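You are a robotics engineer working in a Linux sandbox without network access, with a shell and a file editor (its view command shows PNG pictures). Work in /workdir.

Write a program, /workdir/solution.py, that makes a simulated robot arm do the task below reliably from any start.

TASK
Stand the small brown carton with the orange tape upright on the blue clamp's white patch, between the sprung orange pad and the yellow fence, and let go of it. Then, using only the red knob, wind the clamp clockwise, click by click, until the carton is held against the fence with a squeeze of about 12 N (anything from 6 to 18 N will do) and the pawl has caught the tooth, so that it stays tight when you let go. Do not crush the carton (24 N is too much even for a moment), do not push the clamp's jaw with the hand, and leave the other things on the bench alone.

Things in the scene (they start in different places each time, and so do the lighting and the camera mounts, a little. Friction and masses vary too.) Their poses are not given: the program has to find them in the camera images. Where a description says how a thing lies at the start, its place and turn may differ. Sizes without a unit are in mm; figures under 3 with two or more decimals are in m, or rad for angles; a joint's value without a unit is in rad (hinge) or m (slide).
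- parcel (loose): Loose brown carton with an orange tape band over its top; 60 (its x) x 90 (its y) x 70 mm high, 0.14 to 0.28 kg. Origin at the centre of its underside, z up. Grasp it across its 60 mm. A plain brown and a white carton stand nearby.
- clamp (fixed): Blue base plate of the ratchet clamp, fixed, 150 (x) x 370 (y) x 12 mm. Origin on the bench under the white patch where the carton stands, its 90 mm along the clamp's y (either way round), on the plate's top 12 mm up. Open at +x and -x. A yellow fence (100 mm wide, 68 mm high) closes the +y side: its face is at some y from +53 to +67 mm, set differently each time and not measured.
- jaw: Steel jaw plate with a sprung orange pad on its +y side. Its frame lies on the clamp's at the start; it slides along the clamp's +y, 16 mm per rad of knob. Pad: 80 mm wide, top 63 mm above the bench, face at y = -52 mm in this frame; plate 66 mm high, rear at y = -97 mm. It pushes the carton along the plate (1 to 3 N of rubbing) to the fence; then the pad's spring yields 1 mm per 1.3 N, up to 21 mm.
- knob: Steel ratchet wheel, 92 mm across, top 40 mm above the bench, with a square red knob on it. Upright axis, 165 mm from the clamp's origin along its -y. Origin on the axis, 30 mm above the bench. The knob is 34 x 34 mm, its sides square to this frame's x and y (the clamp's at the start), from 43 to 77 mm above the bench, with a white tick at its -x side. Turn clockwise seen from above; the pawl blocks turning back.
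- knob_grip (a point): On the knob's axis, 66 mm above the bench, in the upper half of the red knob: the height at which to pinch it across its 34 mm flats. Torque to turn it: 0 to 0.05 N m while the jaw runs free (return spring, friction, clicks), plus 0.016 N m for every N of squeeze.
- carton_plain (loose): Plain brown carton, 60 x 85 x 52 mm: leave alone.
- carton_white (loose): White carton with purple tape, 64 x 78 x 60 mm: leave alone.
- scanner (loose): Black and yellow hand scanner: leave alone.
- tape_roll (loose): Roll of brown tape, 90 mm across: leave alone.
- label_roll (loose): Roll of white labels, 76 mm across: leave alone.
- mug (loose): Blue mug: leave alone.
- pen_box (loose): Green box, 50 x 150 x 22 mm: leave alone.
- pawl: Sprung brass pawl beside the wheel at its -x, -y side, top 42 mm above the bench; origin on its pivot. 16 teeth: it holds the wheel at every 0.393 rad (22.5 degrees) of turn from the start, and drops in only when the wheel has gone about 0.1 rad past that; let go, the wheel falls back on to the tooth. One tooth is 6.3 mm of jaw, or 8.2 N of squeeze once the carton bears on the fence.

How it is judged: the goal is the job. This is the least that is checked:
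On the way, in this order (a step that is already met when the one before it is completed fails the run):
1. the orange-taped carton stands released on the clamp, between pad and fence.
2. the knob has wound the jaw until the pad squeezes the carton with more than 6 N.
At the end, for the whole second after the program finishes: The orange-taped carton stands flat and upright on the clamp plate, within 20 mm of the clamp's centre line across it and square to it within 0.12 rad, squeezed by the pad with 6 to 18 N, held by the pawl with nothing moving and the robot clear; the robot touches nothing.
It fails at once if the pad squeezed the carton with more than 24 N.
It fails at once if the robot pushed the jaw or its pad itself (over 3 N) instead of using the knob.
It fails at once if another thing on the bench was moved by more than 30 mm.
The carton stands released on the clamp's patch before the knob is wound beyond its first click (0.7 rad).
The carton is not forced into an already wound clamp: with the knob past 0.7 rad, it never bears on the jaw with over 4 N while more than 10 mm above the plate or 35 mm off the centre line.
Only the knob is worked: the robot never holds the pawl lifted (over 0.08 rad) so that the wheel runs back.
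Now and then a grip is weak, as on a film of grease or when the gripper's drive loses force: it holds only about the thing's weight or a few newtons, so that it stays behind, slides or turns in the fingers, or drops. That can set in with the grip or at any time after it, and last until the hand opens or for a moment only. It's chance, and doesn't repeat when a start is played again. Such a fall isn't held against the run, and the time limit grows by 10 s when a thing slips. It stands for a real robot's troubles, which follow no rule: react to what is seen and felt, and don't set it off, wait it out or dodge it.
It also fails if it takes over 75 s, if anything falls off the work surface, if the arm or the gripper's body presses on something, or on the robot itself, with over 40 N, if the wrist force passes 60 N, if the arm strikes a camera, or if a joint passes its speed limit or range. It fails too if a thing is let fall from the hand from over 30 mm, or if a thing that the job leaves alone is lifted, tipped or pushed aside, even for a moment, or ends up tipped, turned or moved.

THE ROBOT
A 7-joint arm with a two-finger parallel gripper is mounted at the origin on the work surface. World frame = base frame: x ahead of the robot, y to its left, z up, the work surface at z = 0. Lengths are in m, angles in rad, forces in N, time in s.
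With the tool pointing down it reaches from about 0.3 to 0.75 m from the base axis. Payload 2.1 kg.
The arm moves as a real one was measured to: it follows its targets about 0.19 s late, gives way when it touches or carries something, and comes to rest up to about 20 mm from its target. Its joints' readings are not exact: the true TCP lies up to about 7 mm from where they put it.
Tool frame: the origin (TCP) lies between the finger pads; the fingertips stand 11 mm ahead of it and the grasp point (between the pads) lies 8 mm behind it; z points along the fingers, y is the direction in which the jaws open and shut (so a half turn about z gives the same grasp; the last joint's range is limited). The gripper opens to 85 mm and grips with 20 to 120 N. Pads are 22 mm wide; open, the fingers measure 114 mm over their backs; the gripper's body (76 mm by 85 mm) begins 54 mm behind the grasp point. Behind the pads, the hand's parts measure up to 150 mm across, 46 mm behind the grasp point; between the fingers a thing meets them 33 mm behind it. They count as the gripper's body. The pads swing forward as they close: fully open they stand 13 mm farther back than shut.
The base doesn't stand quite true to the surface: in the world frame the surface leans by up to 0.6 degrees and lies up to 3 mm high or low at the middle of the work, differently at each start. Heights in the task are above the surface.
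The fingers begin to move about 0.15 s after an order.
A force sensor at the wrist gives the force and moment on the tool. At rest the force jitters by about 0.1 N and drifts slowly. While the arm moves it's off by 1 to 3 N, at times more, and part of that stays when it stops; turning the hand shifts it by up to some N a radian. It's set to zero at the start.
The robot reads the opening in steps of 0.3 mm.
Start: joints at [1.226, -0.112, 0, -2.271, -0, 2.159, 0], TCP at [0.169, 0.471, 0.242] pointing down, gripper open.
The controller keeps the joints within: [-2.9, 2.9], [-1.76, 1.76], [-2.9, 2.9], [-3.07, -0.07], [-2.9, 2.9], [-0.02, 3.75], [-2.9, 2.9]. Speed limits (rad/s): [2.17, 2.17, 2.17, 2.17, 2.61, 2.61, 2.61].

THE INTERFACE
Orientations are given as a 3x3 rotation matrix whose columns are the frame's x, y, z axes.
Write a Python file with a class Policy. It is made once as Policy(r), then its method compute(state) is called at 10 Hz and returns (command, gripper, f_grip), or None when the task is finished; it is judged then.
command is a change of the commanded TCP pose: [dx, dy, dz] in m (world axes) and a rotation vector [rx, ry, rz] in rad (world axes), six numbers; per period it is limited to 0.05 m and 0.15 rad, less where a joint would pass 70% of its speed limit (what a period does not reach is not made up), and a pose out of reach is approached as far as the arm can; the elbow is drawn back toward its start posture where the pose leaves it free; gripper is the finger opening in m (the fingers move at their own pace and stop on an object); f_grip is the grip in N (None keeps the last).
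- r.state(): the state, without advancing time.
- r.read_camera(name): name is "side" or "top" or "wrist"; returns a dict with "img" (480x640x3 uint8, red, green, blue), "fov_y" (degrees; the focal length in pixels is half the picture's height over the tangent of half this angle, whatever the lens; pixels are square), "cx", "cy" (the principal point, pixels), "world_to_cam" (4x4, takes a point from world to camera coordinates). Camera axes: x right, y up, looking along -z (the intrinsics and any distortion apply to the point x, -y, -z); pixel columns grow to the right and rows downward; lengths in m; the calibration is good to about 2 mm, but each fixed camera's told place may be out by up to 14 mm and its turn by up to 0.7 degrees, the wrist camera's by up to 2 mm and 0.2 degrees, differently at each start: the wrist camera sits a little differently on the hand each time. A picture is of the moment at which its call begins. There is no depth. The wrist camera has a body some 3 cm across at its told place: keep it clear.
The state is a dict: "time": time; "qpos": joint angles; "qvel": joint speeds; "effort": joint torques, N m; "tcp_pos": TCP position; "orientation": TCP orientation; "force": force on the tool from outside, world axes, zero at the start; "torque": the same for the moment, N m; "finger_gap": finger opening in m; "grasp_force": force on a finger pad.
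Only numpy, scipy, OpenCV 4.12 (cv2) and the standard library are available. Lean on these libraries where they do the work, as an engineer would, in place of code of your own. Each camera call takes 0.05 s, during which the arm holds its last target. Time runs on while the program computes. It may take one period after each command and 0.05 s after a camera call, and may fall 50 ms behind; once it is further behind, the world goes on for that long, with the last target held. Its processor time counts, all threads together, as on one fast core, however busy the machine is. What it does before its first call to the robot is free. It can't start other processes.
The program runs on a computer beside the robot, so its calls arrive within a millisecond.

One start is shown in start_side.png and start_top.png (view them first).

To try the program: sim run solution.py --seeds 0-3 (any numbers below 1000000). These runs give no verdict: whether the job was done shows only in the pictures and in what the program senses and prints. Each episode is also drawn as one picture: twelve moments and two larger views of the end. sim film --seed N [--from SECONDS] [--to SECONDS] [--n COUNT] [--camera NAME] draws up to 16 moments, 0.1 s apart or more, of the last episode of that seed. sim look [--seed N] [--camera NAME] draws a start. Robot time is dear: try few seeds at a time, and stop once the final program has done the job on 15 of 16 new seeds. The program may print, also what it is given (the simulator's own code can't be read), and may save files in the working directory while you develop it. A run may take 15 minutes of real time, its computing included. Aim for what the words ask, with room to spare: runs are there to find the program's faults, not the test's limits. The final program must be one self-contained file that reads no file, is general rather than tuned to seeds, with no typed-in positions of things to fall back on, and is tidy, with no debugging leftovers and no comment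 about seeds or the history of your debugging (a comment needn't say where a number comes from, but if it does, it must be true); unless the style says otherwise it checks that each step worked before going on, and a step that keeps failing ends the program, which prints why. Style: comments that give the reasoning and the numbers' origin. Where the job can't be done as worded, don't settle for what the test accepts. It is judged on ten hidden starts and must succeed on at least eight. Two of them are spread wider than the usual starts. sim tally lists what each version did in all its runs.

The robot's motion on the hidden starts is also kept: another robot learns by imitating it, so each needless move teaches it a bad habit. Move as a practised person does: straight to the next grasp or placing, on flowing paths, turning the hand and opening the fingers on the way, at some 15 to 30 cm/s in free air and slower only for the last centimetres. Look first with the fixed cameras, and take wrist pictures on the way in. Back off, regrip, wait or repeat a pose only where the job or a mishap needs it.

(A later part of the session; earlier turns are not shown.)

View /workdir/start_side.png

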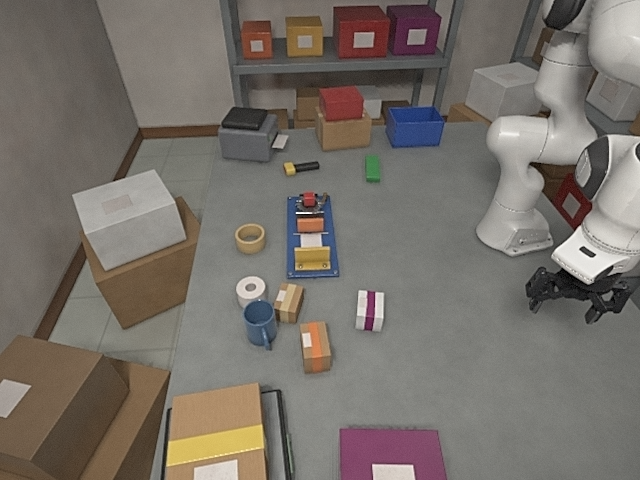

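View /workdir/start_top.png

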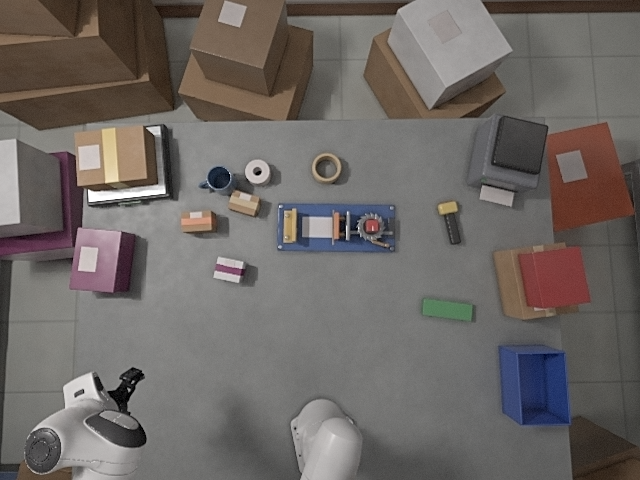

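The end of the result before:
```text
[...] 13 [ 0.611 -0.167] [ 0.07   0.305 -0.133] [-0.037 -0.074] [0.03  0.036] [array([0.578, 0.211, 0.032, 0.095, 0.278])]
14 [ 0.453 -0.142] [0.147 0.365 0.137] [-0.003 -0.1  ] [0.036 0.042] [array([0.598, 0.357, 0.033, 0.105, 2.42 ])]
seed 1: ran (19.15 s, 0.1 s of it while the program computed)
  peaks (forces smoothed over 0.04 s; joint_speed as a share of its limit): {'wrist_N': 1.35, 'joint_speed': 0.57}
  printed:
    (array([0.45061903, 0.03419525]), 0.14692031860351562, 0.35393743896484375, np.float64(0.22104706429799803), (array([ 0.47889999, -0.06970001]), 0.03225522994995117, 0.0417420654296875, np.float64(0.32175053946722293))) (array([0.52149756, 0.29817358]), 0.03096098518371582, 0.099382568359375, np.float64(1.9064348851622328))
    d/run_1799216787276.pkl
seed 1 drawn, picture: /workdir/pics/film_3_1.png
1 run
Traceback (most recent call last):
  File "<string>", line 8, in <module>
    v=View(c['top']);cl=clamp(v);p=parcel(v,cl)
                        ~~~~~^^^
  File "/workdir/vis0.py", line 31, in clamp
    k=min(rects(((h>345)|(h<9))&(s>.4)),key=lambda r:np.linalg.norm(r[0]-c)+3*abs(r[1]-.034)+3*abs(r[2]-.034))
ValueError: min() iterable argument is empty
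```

```bash
cd /workdir; cat > tools.py <<'E'
import pickle,glob,numpy as np,cv2
np.set_printoptions(precision=4,suppress=True,linewidth=200)
def load(i=-1): return pickle.load(open(sorted(glob.glob('d/run*'))[i] if isinstance(i,int) else i,'rb'))
def sheet(ims,n,name='m.png',sc=1):
    ims=[cv2.resize(i,None,fx=sc,fy=sc,interpolation=cv2.INTER_AREA) for i in ims]
    while len(ims)%n: ims.append(ims[0]*0)
    cv2.imwrite(name,np.vstack([np.hstack(ims[k:k+n]) for k in range(0,len(ims),n)])[...,::-1])
E
python3 -c "
from tools import *
from scipy.spatial.transform import Rotation as Ro
L=load()
sheet([c['img'] for n,s,c in L['shots'] if n=='wrist'],4,sc=.75)
p=L['steps'][0][0]['tcp_pos'].copy();R=L['steps'][0][0]['orientation']
for s,o,t,_ in L['steps']:
  print('%.2f'%s['time'],(p*1000).round(1),((s['tcp_pos']-p)*1000).round(1),Ro.from_matrix(s['orientation']@R.T).as_rotvec().round(3),s['force'].round(1),s['torque'].round(3),'%.4f'%s['finger_gap'])
  if o: p+=o[0][:3];R=Ro.from_rotvec(o[0][3:]).as_matrix()@R
for n,s,c in L['shots'][2::4]:
  T=np.eye(4);T[:3,:3]=s['orientation'];T[:3,3]=s['tcp_pos'];print(np.linalg.inv(c['world_to_cam']@T)[:3].ravel())
"; python3 -c "import matplotlib"
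```

View /workdir/m.png

```text
0.00 [168.8 469.9 240.1] [0. 0. 0.] [0. 0. 0.] [0. 0. 0.] [ 0.003 -0.006  0.002] 0.0855
0.25 [171.9 468.4 239.3] [-3.1  1.5  0.7] [ 0.    -0.     0.008] [-0.1  0.  -0.2] [-0.005  0.002 -0.001] 0.0855
0.35 [180.9 464.  237.3] [-11.9   5.8   2.7] [-0.    0.    0.03] [-0.6  0.3  0.4] [0.025 0.049 0.   ] 0.0849
0.45 [194.9 457.2 234.1] [-23.3  11.1   5.3] [-0.001  0.001  0.059] [-1.4  0.7  0.4] [0.068 0.115 0.014] 0.0849
0.60 [213.3 448.3 230. ] [-28.8  12.7   6.9] [-0.005  0.005  0.076] [-0.4  0.5  0.1] [0.01  0.034 0.006] 0.0849
0.70 [235.3 437.5 225. ] [-38.6  17.4   9.5] [-0.005  0.007  0.104] [-0.7  0.5 -0.8] [0.052 0.109 0.005] 0.0849
0.80 [260.2 425.4 219.3] [-46.4  21.5  11.6] [-0.004  0.009  0.128] [-1.4 -0.1  0.5] [0.058 0.116 0.005] 0.0849
0.90 [287.3 412.2 213.2] [-51.2  23.9  13.1] [-0.002  0.01   0.144] [-1.   0.8  0.1] [0.046 0.082 0.01 ] 0.0849
1.05 [315.9 398.3 206.7] [-42.2  18.6  11.1] [0.    0.011 0.128] [-0.5 -0.6  1.2] [-0.054 -0.108 -0.004] 0.0849
1.15 [345.1 384.1 200. ] [-50.6  21.1  12.1] [0.001 0.011 0.149] [-2.1 -0.4 -1.4] [0.03  0.059 0.002] 0.0849
1.25 [374.4 369.8 193.4] [-57.6  22.1  12.4] [0.002 0.008 0.161] [-1.1  0.5  0.3] [0.035 0.098 0.015] 0.0849
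1.35 [403.  355.9 186.9] [-60.1  20.5  12.3] [0.001 0.005 0.164] [-1.1  0.1  0.6] [0.009 0.082 0.008] 0.0849
1.50 [430.1 342.7 180.8] [-46.4  10.4   9.7] [-0.002  0.001  0.135] [ 0.5 -1.  -0.5] [-0.12  -0.092 -0.01 ] 0.0849
1.60 [455.  330.6 175.1] [-50.3  11.6  10.3] [-0.003  0.001  0.142] [-1.6  1.8 -1.5] [-0.016  0.057  0.001] 0.0849
1.70 [477.  319.8 170.1] [-51.3  12.5  10.8] [-0.002  0.001  0.139] [-2.  -0.5 -0.5] [0.012 0.077 0.002] 0.0849
1.80 [495.4 310.9 165.9] [-47.7  11.   10.3] [-0.001  0.001  0.127] [-1.6  1.   1.6] [-0.008  0.042 -0.006] 0.0849
1.95 [509.4 304.1 162.7] [-31.4   2.9   6.2] [-0.003 -0.     0.09 ] [ 1.6  0.1 -0.7] [-0.097 -0.065 -0.007] 0.0849
2.05 [518.4 299.7 160.7] [-26.7   1.1   3.9] [-0.004 -0.001  0.079] [-0.5 -0.1  0.1] [-0.041  0.025 -0.009] 0.0849
2.15 [521.5 298.2 160. ] [-18.7  -1.5   1.5] [-0.005 -0.003  0.059] [-0.1  1.  -0.5] [-0.022  0.02  -0.008] 0.0849
2.25 [521.5 298.2 160. ] [-10.2  -4.7  -0.7] [-0.006 -0.005  0.04 ] [ 0.7  0.1 -0.5] [-0.027  0.003 -0.004] 0.0849
2.35 [521.5 298.2 160. ] [-5.4 -6.4 -2.1] [-0.008 -0.007  0.031] [-0.2 -0.2  0.1] [-0.049  0.002 -0.003] 0.0849
2.45 [521.5 298.2 160. ] [-4.  -5.9 -2.6] [-0.007 -0.007  0.027] [-0.6 -0.3  0.1] [-0.019  0.047  0.002] 0.0849
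2.55 [521.5 298.2 160. ] [-4.2 -4.4 -2.5] [-0.005 -0.006  0.025] [-0.8  0.1 -0.2] [-0.001  0.069  0.005] 0.0849
2.65 [521.5 298.2 160. ] [-4.6 -3.1 -2.4] [-0.003 -0.006  0.024] [-0.8  0.2  0.3] [ 0.013  0.075 -0.005] 0.0849
2.75 [521.5 298.2 160. ] [-4.8 -2.3 -2.5] [-0.001 -0.004  0.024] [-0.7 -0.1  0.1] [-0.004  0.069  0.002] 0.0849
2.85 [521.5 298.2 160. ] [-4.9 -2.  -2.6] [ 0.001 -0.003  0.023] [-0.6 -0.   0.1] [-0.005  0.074  0.   ] 0.0849
2.95 [521.5 298.2 160. ] [-4.9 -1.9 -2.7] [ 0.003 -0.002  0.022] [-1.  -0.1 -0.1] [-0.018  0.073 -0.012] 0.0849
3.10 [521.5 298.2 157.9] [-5.  -1.6 -0.8] [ 0.005 -0.001  0.021] [-1.  -0.   0.2] [-0.025  0.064 -0.001] 0.0849
3.20 [521.5 298.2 152.2] [-5.2 -1.4  4.7] [0.006 0.    0.02 ] [-0.5  0.   0.1] [-0.025  0.064  0.003] 0.0849
3.30 [521.5 298.2 144.2] [-5.7 -1.3 11.4] [0.006 0.003 0.02 ] [-0.9 -0.1  0.4] [-0.009  0.052 -0.003] 0.0849
3.45 [521.5 298.2 135. ] [-6.  -1.5 14.3] [0.004 0.008 0.019] [-1.   0.1  0.7] [-0.028  0.067 -0.006] 0.0849
3.55 [521.5 298.2 125.8] [-5.3 -1.3 17.4] [0.003 0.008 0.019] [-0.9  0.2 -0.1] [-0.019  0.063  0.005] 0.0849
3.65 [521.5 298.2 117.8] [-4.3 -0.9 17.7] [0.002 0.008 0.019] [-0.8 -0.  -0.7] [-0.011  0.047 -0.004] 0.0849
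3.75 [521.5 298.2 112.1] [-3.4 -0.6 14.5] [-0.     0.008  0.02 ] [ 0.5  0.2 -0.1] [-0.011  0.045  0.004] 0.0849
3.90 [521.5 298.2 110. ] [-2.7 -0.5  4.7] [-0.002  0.009  0.02 ] [-1.3  0.1 -0.7] [-0.011  0.041  0.003] 0.0849
4.00 [521.5 298.2 110. ] [-2.6 -0.5  0.2] [-0.003  0.01   0.02 ] [-0.9  0.1 -0.7] [-0.013  0.044  0.004] 0.0849
4.10 [521.5 298.2 110. ] [-2.6 -0.2 -1.4] [-0.002  0.011  0.019] [-0.9  0.1 -0.6] [-0.     0.048  0.   ] 0.0849
4.20 [521.5 298.2 110. ] [-2.6  0.1 -1.5] [-0.     0.011  0.018] [-0.8 -0.2 -0.2] [-0.007  0.048 -0.004] 0.0849
4.30 [521.5 298.2 110. ] [-2.6  0.4 -1.6] [0.001 0.011 0.018] [-0.8  0.   0.1] [-0.008  0.043  0.004] 0.0849
4.40 [521.5 298.2 110. ] [-2.7  0.6 -1.7] [0.002 0.012 0.017] [-0.9 -0.   0.1] [-0.014  0.037 -0.005] 0.0849
4.50 [521.5 298.2 110. ] [-2.7  0.8 -1.8] [0.004 0.013 0.017] [-0.8  0.   0.3] [-0.016  0.051 -0.   ] 0.0849
4.60 [521.5 298.2 110. ] [-2.8  0.8 -1.9] [0.004 0.013 0.016] [-0.7 -0.2 -0.1] [-0.02   0.048 -0.005] 0.0849
4.70 [521.5 298.2 110. ] [-2.8  0.9 -2. ] [0.004 0.013 0.016] [-1.  -0.3 -0.1] [-0.024  0.043  0.   ] 0.0849
4.85 [520.3 296.5 110.6] [-1.6  2.5 -2.7] [ 0.004  0.013 -0.002] [-0.7 -0.  -0. ] [-0.018  0.041 -0.004] 0.0849
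4.95 [516.8 291.9 112.4] [ 2.   6.9 -4.6] [ 0.002  0.013 -0.052] [-0.9 -0.4 -0. ] [-0.005  0.043 -0.001] 0.0849
5.05 [511.5 284.8 115.2] [ 7.4 13.1 -7.7] [-0.002  0.011 -0.12 ] [-1.1  0.1  0.2] [ 0.015  0.018 -0.022] 0.0849
5.20 [504.6 275.6 118.8] [ 12.1  17.9 -12.3] [-0.005  0.012 -0.159] [-0.7  0.3 -0. ] [ 0.025  0.026 -0.022] 0.0849
5.30 [496.5 264.8 123. ] [ 17.4  23.2 -15.7] [-0.006  0.013 -0.217] [-0.5 -0.2  0.1] [ 0.036 -0.01  -0.019] 0.0849
5.40 [487.6 252.8 127.6] [ 21.6  27.3 -17.9] [-0.006  0.015 -0.256] [-0.7 -0.3 -1.2] [ 0.035 -0.013 -0.016] 0.0849
5.50 [478.1 240.2 132.5] [ 24.5  29.6 -18.7] [-0.006  0.018 -0.283] [-0.3 -0.6  0. ] [ 0.012 -0.022 -0.004] 0.0849
5.65 [468.5 227.3 137.5] [ 22.2  24.8 -15.7] [-0.002  0.022 -0.251] [ 0.9 -0.3 -1. ] [-0.078  0.006 -0.01 ] 0.0849
5.75 [459.1 214.7 142.4] [ 24.   27.2 -15.5] [-0.002  0.023 -0.283] [ 0.3  2.2 -0.6] [-0.025 -0.042 -0.008] 0.0849
5.85 [450.2 202.7 147. ] [ 24.1  28.6 -15.7] [-0.001  0.025 -0.287] [ 0.1  0.4 -0.3] [-0.012 -0.043 -0.001] 0.0849
5.95 [442.1 191.9 151.2] [ 23.   27.7 -15.4] [ 0.     0.028 -0.275] [-1.1  0.3 -0.8] [-0.043 -0.041  0.011] 0.0849
6.10 [435.2 182.7 154.8] [ 17.   20.3 -12.1] [ 0.004  0.029 -0.205] [-0.3  0.   0.3] [-0.11  -0.024  0.003] 0.0849
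6.20 [429.9 175.6 157.6] [ 15.4  19.8 -11. ] [ 0.005  0.027 -0.194] [-0.2  1.   0.6] [-0.061 -0.052  0.015] 0.0849
6.30 [426.4 171.  159.4] [12.3 18.1 -9.9] [ 0.006  0.027 -0.157] [ 0.7  0.1 -0.5] [-0.055 -0.047  0.009] 0.0849
6.40 [425.2 169.3 160. ] [ 7.9 14.2 -8.1] [ 0.008  0.025 -0.104] [0.2 1.2 0.5] [-0.064 -0.043  0.021] 0.0849
6.50 [425.2 169.3 160. ] [ 3.8 10.1 -6.2] [ 0.009  0.024 -0.058] [ 0.3 -0.4 -0.3] [-0.082 -0.041  0.023] 0.0849
6.60 [425.2 169.3 160. ] [ 1.3  8.  -5. ] [ 0.01   0.023 -0.036] [ 0.2  0.4 -0.2] [-0.068 -0.053 -0.001] 0.0849
6.70 [425.2 169.3 160. ] [ 0.1  7.5 -4.6] [ 0.01   0.022 -0.027] [-0.1 -0.2  0.3] [-0.05  -0.061 -0.002] 0.0849
6.80 [425.2 169.3 160. ] [-0.2  7.3 -4.7] [ 0.009  0.023 -0.023] [ 0.3  0.7 -0.5] [-0.034 -0.066 -0.008] 0.0849
6.90 [425.2 169.3 160. ] [-0.3  7.2 -4.8] [ 0.009  0.023 -0.022] [ 0.4  0.6 -0.1] [-0.045 -0.066 -0.004] 0.0849
7.00 [425.2 169.3 160. ] [-0.4  7.2 -4.8] [ 0.009  0.023 -0.021] [ 0.5  0.7 -0.1] [-0.051 -0.079 -0.013] 0.0849
7.10 [425.2 169.3 160. ] [-0.4  7.2 -4.8] [ 0.009  0.023 -0.021] [ 0.6  0.5 -0. ] [-0.039 -0.078 -0.008] 0.0849
7.20 [425.2 169.3 160. ] [-0.4  7.2 -4.8] [ 0.009  0.023 -0.021] [0.5 0.5 0. ] [-0.034 -0.074 -0.005] 0.0849
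7.35 [425.9 166.  160. ] [-1.1 10.4 -4.8] [ 0.009  0.023 -0.021] [ 0.3  0.5 -0. ] [-0.026 -0.064 -0.003] 0.0849
7.45 [427.9 157.1 160. ] [-2.8 18.5 -4.9] [ 0.009  0.023 -0.02 ] [0.5 1.  0.3] [ 0.017 -0.06  -0.   ] 0.0849
7.55 [430.7 144.6 160. ] [-4.7 27.4 -5.2] [ 0.009  0.023 -0.019] [-0.2  0.9  0. ] [ 0.058 -0.044 -0.015] 0.0849
7.70 [434.  130.3 160. ] [-4.3 28.6 -5.7] [ 0.008  0.025 -0.019] [0.2 0.1 0.3] [-0.022 -0.077 -0.013] 0.0849
7.80 [437.2 116.  160. ] [-4.7 32.2 -5.8] [ 0.008  0.025 -0.02 ] [-0.5  0.7  1.2] [ 0.019 -0.078 -0.013] 0.0849
7.90 [440.  103.5 160. ] [-4.4 31.8 -5.8] [ 0.008  0.025 -0.02 ] [-0.1  0.8  0.4] [-0.009 -0.06   0.   ] 0.0849
8.00 [442.   94.6 160. ] [-3.  26.6 -5.6] [ 0.008  0.025 -0.021] [-0.2  0.8  0.5] [-0.067 -0.085 -0.009] 0.0849
8.15 [442.7  91.3 160. ] [ 0.  12.5 -5.4] [ 0.01   0.024 -0.023] [ 1.  -1.   0.2] [-0.156 -0.1   -0.004] 0.0849
8.25 [442.7  91.3 160. ] [ 1.   7.1 -5.4] [ 0.01   0.024 -0.023] [-0.  -0.  -0.1] [-0.122 -0.093 -0.008] 0.0849
8.35 [442.7  91.3 160. ] [ 1.3  5.6 -5.4] [ 0.01   0.024 -0.022] [0.3 0.1 0. ] [-0.084 -0.077 -0.01 ] 0.0849
8.45 [442.7  91.3 160. ] [ 1.2  5.6 -5.4] [ 0.01   0.024 -0.022] [ 0.5  0.5 -0.1] [-0.05  -0.078 -0.005] 0.0849
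8.55 [442.7  91.3 160. ] [ 1.1  5.6 -5.4] [ 0.01   0.024 -0.022] [0.3 0.6 0.2] [-0.045 -0.075 -0.007] 0.0849
8.65 [442.7  91.3 160. ] [ 1.1  5.6 -5.5] [ 0.01   0.024 -0.021] [ 0.3  0.5 -0.1] [-0.046 -0.075 -0.002] 0.0849
8.75 [442.7  91.3 160. ] [ 1.2  5.4 -5.4] [ 0.01   0.024 -0.021] [0.4 0.5 0.1] [-0.038 -0.075 -0.001] 0.0849
8.85 [442.7  91.3 160. ] [ 1.2  5.2 -5.4] [ 0.01   0.024 -0.021] [0.4 0.5 0. ] [-0.044 -0.069 -0.008] 0.0849
8.95 [442.7  91.3 160. ] [ 1.3  5.  -5.4] [ 0.01   0.024 -0.021] [0.3 0.5 0. ] [-0.047 -0.073  0.003] 0.0849
9.10 [442.7  91.3 157.9] [ 1.3  4.9 -3.3] [ 0.01   0.024 -0.021] [0.2 0.6 0.1] [-0.043 -0.073 -0.001] 0.0849
9.20 [442.7  91.3 152.2] [0.9 4.8 2.1] [ 0.009  0.025 -0.021] [0.6 0.7 0.4] [-0.039 -0.074 -0.006] 0.0849
9.30 [442.7  91.3 144.2] [0.1 4.6 8.8] [ 0.009  0.025 -0.021] [0.8 1.  0.4] [-0.036 -0.087 -0.011] 0.0849
9.45 [442.7  91.3 135. ] [-2.1  3.9 13.3] [ 0.01   0.021 -0.021] [0.  0.7 0.2] [-0.053 -0.044 -0.006] 0.0849
9.55 [442.7  91.3 125.8] [-3.2  3.6 17.9] [ 0.009  0.018 -0.02 ] [0.6 1.  0.7] [-0.045 -0.052 -0.009] 0.0849
9.65 [442.7  91.3 117.8] [-3.7  3.2 19. ] [ 0.009  0.016 -0.02 ] [ 0.6 -0.   0.4] [-0.041 -0.055 -0.006] 0.0849
9.75 [442.7  91.3 112.1] [-4.2  2.8 16.1] [ 0.007  0.015 -0.019] [0.3 0.5 0.7] [-0.035 -0.049 -0.007] 0.0849
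9.90 [442.7  91.3 110. ] [-4.5  2.3  6.3] [ 0.004  0.018 -0.018] [ 0.1  0.2 -0.5] [-0.038 -0.04  -0.   ] 0.0849
10.00 [442.7  91.3 110. ] [-4.4  2.2  1.7] [ 0.002  0.02  -0.018] [ 0.8  0.7 -0.5] [-0.031 -0.074 -0.001] 0.0849
10.10 [442.7  91.3 110. ] [-4.3  2.1 -0.3] [ 0.002  0.02  -0.018] [ 0.7  0.5 -0.3] [-0.037 -0.063 -0.006] 0.0849
10.20 [442.7  91.3 110. ] [-4.2  2.1 -0.6] [ 0.002  0.02  -0.018] [0.7 0.4 0.5] [-0.025 -0.076 -0.017] 0.0849
10.30 [442.7  91.3 110. ] [-4.1  2.1 -0.5] [ 0.002  0.02  -0.018] [0.6 0.4 0.2] [-0.027 -0.06  -0.012] 0.0849
10.40 [442.7  91.3 110. ] [-4.1  2.1 -0.5] [ 0.002  0.019 -0.018] [0.6 0.6 0.1] [-0.024 -0.067 -0.008] 0.0849
10.50 [442.7  91.3 110. ] [-4.1  2.1 -0.5] [ 0.002  0.019 -0.018] [0.4 0.4 0.2] [-0.028 -0.065 -0.01 ] 0.0849
10.60 [442.7  91.3 110. ] [-4.1  2.1 -0.5] [ 0.002  0.019 -0.018] [0.6 0.3 0.1] [-0.019 -0.069 -0.005] 0.0849
10.70 [442.7  91.3 110. ] [-4.1  2.1 -0.5] [ 0.002  0.019 -0.018] [0.5 0.4 0.3] [-0.023 -0.067 -0.011] 0.0849
10.85 [443.4  88.1 110.2] [-4.8  5.3 -0.7] [ 0.002  0.019 -0.017] [0.3 0.7 0.1] [-0.014 -0.064 -0.009] 0.0849
10.95 [445.4  79.4 110.7] [-6.6 13.2 -1.2] [ 0.002  0.019 -0.017] [0.5 1.2 0.4] [ 0.027 -0.054 -0.013] 0.0794
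11.05 [448.4  66.1 111.6] [-8.8 23.1 -2.1] [ 0.002  0.019 -0.016] [-0.3  1.3  0.6] [ 0.059 -0.058 -0.015] 0.0658
11.20 [452.1  49.5 112.6] [-10.3  27.5  -3.1] [ 0.002  0.019 -0.015] [0.1 1.  0.4] [-0.    -0.059 -0.01 ] 0.0551
11.30 [456.3  30.7 113.8] [-12.7  35.5  -4.3] [ 0.003  0.019 -0.015] [-0.2  2.2  0.3] [ 0.066 -0.054 -0.02 ] 0.0551
11.40 [460.8  10.8 115. ] [-14.9  40.5  -5.2] [ 0.004  0.019 -0.015] [ 0.8  1.  -1.6] [ 0.057 -0.043 -0.012] 0.0551
11.50 [465.3  -9.1 116.2] [-15.6  41.9  -5.1] [ 0.005  0.015 -0.015] [-0.1  0.6 -0.7] [ 0.006 -0.037 -0.012] 0.0551
11.65 [469.5 -28.  117.4] [-13.2  31.   -2.9] [ 0.006  0.006 -0.017] [ 0.2 -1.3  0.3] [-0.14  -0.058 -0.008] 0.0551
11.75 [473.2 -44.5 118.4] [-13.4  32.3  -2.3] [ 0.006  0.001 -0.017] [ 0.4 -0.   0.5] [-0.039 -0.014 -0.002] 0.0551
11.85 [476.2 -57.8 119.3] [-12.6  30.8  -1.9] [ 0.005 -0.004 -0.015] [-0.5  0.7  1.2] [-0.03  -0.013 -0.006] 0.0551
11.95 [478.2 -66.5 119.8] [-10.6  24.7  -1.7] [ 0.003 -0.008 -0.015] [ 1.  -0.1  0.8] [-0.068 -0.018 -0.009] 0.0551
12.10 [478.9 -69.7 120. ] [-6.7  9.9 -1.5] [-0.001 -0.011 -0.015] [ 1.5  0.3 -1. ] [-0.145 -0.029  0.001] 0.0551
12.20 [478.9 -69.7 120. ] [-5.2  4.3 -1.8] [-0.002 -0.011 -0.014] [0.4 0.4 0.3] [-0.092 -0.008 -0.003] 0.0551
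12.30 [478.9 -69.7 120. ] [-4.3  2.4 -2.2] [-0.003 -0.011 -0.014] [0.6 0.5 0.3] [-0.059 -0.02  -0.005] 0.0551
12.40 [478.9 -69.7 120. ] [-4.   2.2 -2.4] [-0.003 -0.01  -0.014] [0.4 0.3 0.3] [-0.029 -0.014 -0.003] 0.0551
12.50 [478.9 -69.7 120. ] [-4.   2.3 -2.4] [-0.003 -0.01  -0.014] [0.3 0.6 0.3] [-0.023  0.004 -0.005] 0.0551
12.60 [478.9 -69.7 120. ] [-4.   2.4 -2.5] [-0.003 -0.01  -0.014] [0.3 0.5 0.4] [-0.019 -0.005 -0.005] 0.0551
12.70 [478.9 -69.7 120. ] [-4.   2.4 -2.5] [-0.003 -0.01  -0.013] [0.3 0.6 0.5] [-0.019  0.002 -0.009] 0.0551
12.80 [478.9 -69.7 120. ] [-3.9  2.4 -2.5] [-0.002 -0.01  -0.014] [0.4 0.6 0.4] [-0.023 -0.006  0.   ] 0.0551
12.90 [478.9 -69.7 120. ] [-4.   2.5 -2.5] [-0.002 -0.01  -0.014] [0.4 0.7 0.4] [-0.021 -0.006 -0.009] 0.0551
13.05 [478.9 -69.7 120. ] [-3.9  2.5 -2.5] [-0.002 -0.01  -0.009] [0.1 0.5 0.4] [-0.024  0.001  0.001] 0.0551
13.15 [478.9 -69.7 120. ] [-4.   2.4 -2.5] [-0.002 -0.01   0.004] [0.2 0.6 0.3] [-0.022 -0.001 -0.006] 0.0551
13.25 [478.9 -69.7 120. ] [-4.   2.1 -2.5] [-0.002 -0.01   0.026] [0.5 0.9 0.3] [-0.015 -0.013 -0.01 ] 0.0551
13.35 [478.9 -69.7 120. ] [-4.1  1.4 -2.5] [-0.002 -0.01   0.054] [0.7 0.7 0.1] [-0.016  0.001  0.007] 0.0551
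13.45 [478.9 -69.7 120. ] [-4.3  0.3 -2.5] [-0.002 -0.01   0.079] [ 0.2 -0.1  0.2] [-0.028 -0.     0.001] 0.0551
13.55 [478.9 -69.7 120. ] [-4.4 -0.3 -2.5] [-0.002 -0.01   0.098] [0.3 0.6 0.3] [-0.044 -0.001  0.   ] 0.0551
13.65 [478.9 -69.7 120. ] [-4.4 -0.3 -2.5] [-0.002 -0.01   0.113] [ 0.8  0.5 -0.3] [-0.027  0.006 -0.007] 0.0551
13.75 [478.9 -69.7 120. ] [-4.3 -0.  -2.5] [-0.002 -0.01   0.126] [0.9 0.2 0.3] [-0.028  0.005  0.005] 0.0551
13.85 [478.9 -69.7 120. ] [-4.2  0.2 -2.5] [-0.002 -0.011  0.139] [ 0.6  0.7 -0.8] [-0.024  0.017  0.002] 0.0551
13.95 [478.9 -69.7 120. ] [-4.2  0.4 -2.5] [-0.002 -0.011  0.149] [-0.2  0.6  0. ] [-0.031  0.017  0.006] 0.0551
14.05 [478.9 -69.7 120. ] [-4.2  0.4 -2.5] [-0.002 -0.011  0.159] [ 0.4 -0.2  0.6] [-0.034  0.022  0.002] 0.0551
14.15 [478.9 -69.7 120. ] [-4.1  0.4 -2.5] [-0.002 -0.012  0.168] [0.9 0.2 0.4] [-0.042  0.019  0.005] 0.0551
14.25 [478.9 -69.7 120. ] [-4.1  0.4 -2.4] [-0.002 -0.012  0.176] [ 0.1 -0.3  1.1] [-0.043  0.018 -0.002] 0.0551
14.35 [478.9 -69.7 120. ] [-4.1  0.4 -2.4] [-0.002 -0.012  0.183] [-0.   0.   0.4] [-0.04   0.037  0.003] 0.0551
14.45 [478.9 -69.7 120. ] [-4.   0.4 -2.4] [-0.002 -0.013  0.19 ] [-0.9  0.9 -0.2] [-0.047  0.054  0.007] 0.0551
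14.55 [478.9 -69.7 120. ] [-4.   0.5 -2.3] [-0.002 -0.013  0.195] [-0.4  0.5 -0.1] [-0.038  0.06   0.004] 0.0551
14.65 [478.9 -69.7 120. ] [-3.9  0.5 -2.3] [-0.003 -0.014  0.199] [-0.1 -0.4  0.2] [-0.044  0.073 -0.002] 0.0551
14.75 [478.9 -69.7 120. ] [-3.9  0.5 -2.3] [-0.003 -0.014  0.203] [ 0.2 -0.2 -0.5] [-0.044  0.064  0.003] 0.0551
14.85 [478.9 -69.7 120. ] [-3.8  0.5 -2.3] [-0.003 -0.014  0.205] [-0.3  0.1  0.9] [-0.04   0.081  0.002] 0.0551
14.95 [478.9 -69.7 120. ] [-3.8  0.5 -2.2] [-0.004 -0.015  0.207] [-0.9 -0.6 -0.5] [-0.032  0.08  -0.001] 0.0551
15.05 [478.9 -69.7 120. ] [-3.7  0.5 -2.2] [-0.004 -0.015  0.208] [-0.5  0.2  0.1] [-0.033  0.083 -0.002] 0.0551
15.15 [478.9 -69.7 120. ] [-3.7  0.6 -2.1] [-0.004 -0.015  0.208] [-0.7 -0.7 -0.2] [-0.025  0.096 -0.001] 0.0551
15.25 [478.9 -69.7 120. ] [-3.6  0.6 -2.1] [-0.005 -0.016  0.207] [-0.8  0.  -0.4] [-0.026  0.099 -0.009] 0.0551
15.35 [478.9 -69.7 120. ] [-3.6  0.6 -2.1] [-0.005 -0.016  0.205] [-0.2 -0.5  0.2] [-0.019  0.102 -0.004] 0.0551
15.45 [478.9 -69.7 120. ] [-3.5  0.6 -2.1] [-0.005 -0.016  0.202] [-1.4 -0.2  0.2] [-0.011  0.108 -0.004] 0.0551
15.55 [478.9 -69.7 120. ] [-3.5  0.6 -2. ] [-0.006 -0.016  0.198] [-1.3  0.2  0.1] [-0.007  0.115 -0.006] 0.0551
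15.65 [478.9 -69.7 120. ] [-3.5  0.5 -2. ] [-0.006 -0.016  0.193] [-1.5  0.2 -0.3] [ 0.001  0.124 -0.005] 0.0551
15.75 [478.9 -69.7 120. ] [-3.4  0.5 -2. ] [-0.006 -0.016  0.187] [-1.1  0.8 -1. ] [-0.001  0.123 -0.007] 0.0551
15.85 [478.9 -69.7 120. ] [-3.4  0.5 -2. ] [-0.007 -0.016  0.181] [-1.4  0.1  0.3] [ 0.012  0.131 -0.013] 0.0551
15.95 [478.9 -69.7 120. ] [-3.4  0.5 -2. ] [-0.007 -0.016  0.173] [-1.  -0.2  0.2] [ 0.011  0.131 -0.011] 0.0551
16.05 [478.9 -69.7 120. ] [-3.4  0.5 -1.9] [-0.007 -0.016  0.165] [-1.5 -0.  -0.4] [ 0.019  0.139 -0.011] 0.0551
16.15 [478.9 -69.7 120. ] [-3.4  0.5 -1.9] [-0.007 -0.016  0.156] [-1.5  0.4  0.1] [ 0.034  0.14  -0.007] 0.0551
16.25 [478.9 -69.7 120. ] [-3.4  0.5 -1.9] [-0.008 -0.016  0.145] [-1.5  0.7 -0.5] [ 0.036  0.134 -0.013] 0.0551
16.35 [478.9 -69.7 120. ] [-3.4  0.5 -1.9] [-0.008 -0.016  0.134] [-1.8  0.1  0.1] [ 0.042  0.145 -0.014] 0.0551
16.45 [478.9 -69.7 120. ] [-3.4  0.5 -1.9] [-0.008 -0.016  0.122] [-1.3  0.7 -0.1] [ 0.046  0.138 -0.016] 0.0551
16.55 [478.9 -69.7 120. ] [-3.4  0.5 -1.9] [-0.008 -0.016  0.109] [-1.7  0.5 -0.4] [ 0.053  0.136 -0.016] 0.0551
16.65 [478.9 -69.7 120. ] [-3.4  0.5 -1.9] [-0.008 -0.016  0.095] [-1.5  0.4  0.1] [ 0.055  0.142 -0.018] 0.0551
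16.75 [478.9 -69.7 120. ] [-3.4  0.4 -1.9] [-0.008 -0.016  0.08 ] [-1.8  0.7  0.4] [ 0.06   0.14  -0.016] 0.0551
16.85 [478.9 -69.7 120. ] [-3.4  0.4 -1.9] [-0.008 -0.016  0.065] [-1.3  0.6 -0.3] [ 0.063  0.135 -0.023] 0.0551
16.95 [478.9 -69.7 120. ] [-3.4  0.4 -1.9] [-0.008 -0.016  0.048] [-1.7  0.4  0.4] [ 0.057  0.142 -0.02 ] 0.0551
17.05 [478.9 -69.7 120. ] [-3.4  0.4 -1.9] [-0.007 -0.016  0.035] [-1.5  0.6  0.1] [ 0.062  0.135 -0.023] 0.0551
17.15 [478.9 -69.7 120. ] [-3.4  0.4 -1.9] [-0.007 -0.016  0.029] [-1.3  0.8 -0. ] [ 0.054  0.135 -0.013] 0.0551
17.25 [478.9 -69.7 120. ] [-3.4  0.3 -1.9] [-0.007 -0.016  0.027] [-1.4  0.7 -0.1] [ 0.058  0.13  -0.013] 0.0551
17.35 [478.9 -69.7 120. ] [-3.4  0.3 -2. ] [-0.007 -0.016  0.026] [-1.5  0.7 -0.2] [ 0.067  0.136 -0.017] 0.0551
17.45 [478.9 -69.7 120. ] [-3.4  0.3 -2. ] [-0.007 -0.016  0.025] [-1.5  0.8  0.2] [ 0.061  0.122 -0.012] 0.0551
17.55 [478.9 -69.7 120. ] [-3.4  0.3 -2. ] [-0.007 -0.016  0.025] [-1.5  0.7 -0. ] [ 0.062  0.133 -0.015] 0.0551
17.65 [478.9 -69.7 120. ] [-3.4  0.3 -2. ] [-0.007 -0.016  0.025] [-1.6  0.6  0. ] [ 0.06   0.133 -0.015] 0.0551
17.75 [478.9 -69.7 120. ] [-3.4  0.4 -2. ] [-0.007 -0.016  0.025] [-1.3  0.5  0.2] [ 0.063  0.134 -0.014] 0.0551
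[-0.0001 -0.9558 -0.294  -0.0764 -1.     -0.0001  0.0005 -0.0054 -0.0005  0.294  -0.9558 -0.1319]
[-0.0001 -0.9558 -0.294  -0.0764 -1.     -0.0001  0.0005 -0.0054 -0.0005  0.294  -0.9558 -0.1319]
[-0.0001 -0.9558 -0.294  -0.0764 -1.     -0.0001  0.0005 -0.0054 -0.0005  0.294  -0.9558 -0.1319]
[-0.     -0.9558 -0.294  -0.0764 -1.     -0.0001  0.0005 -0.0054 -0.0005  0.294  -0.9558 -0.1319]
[-0.     -0.9558 -0.294  -0.0764 -1.     -0.0001  0.0005 -0.0054 -0.0005  0.294  -0.9558 -0.1319]
[-0.0001 -0.9558 -0.294  -0.0764 -1.     -0.0001  0.0005 -0.0054 -0.0005  0.294  -0.9558 -0.1319]
Traceback (most recent call last):
  File "<string>", line 1, in <module>
    import matplotlib
ModuleNotFoundError: No module named 'matplotlib'
```

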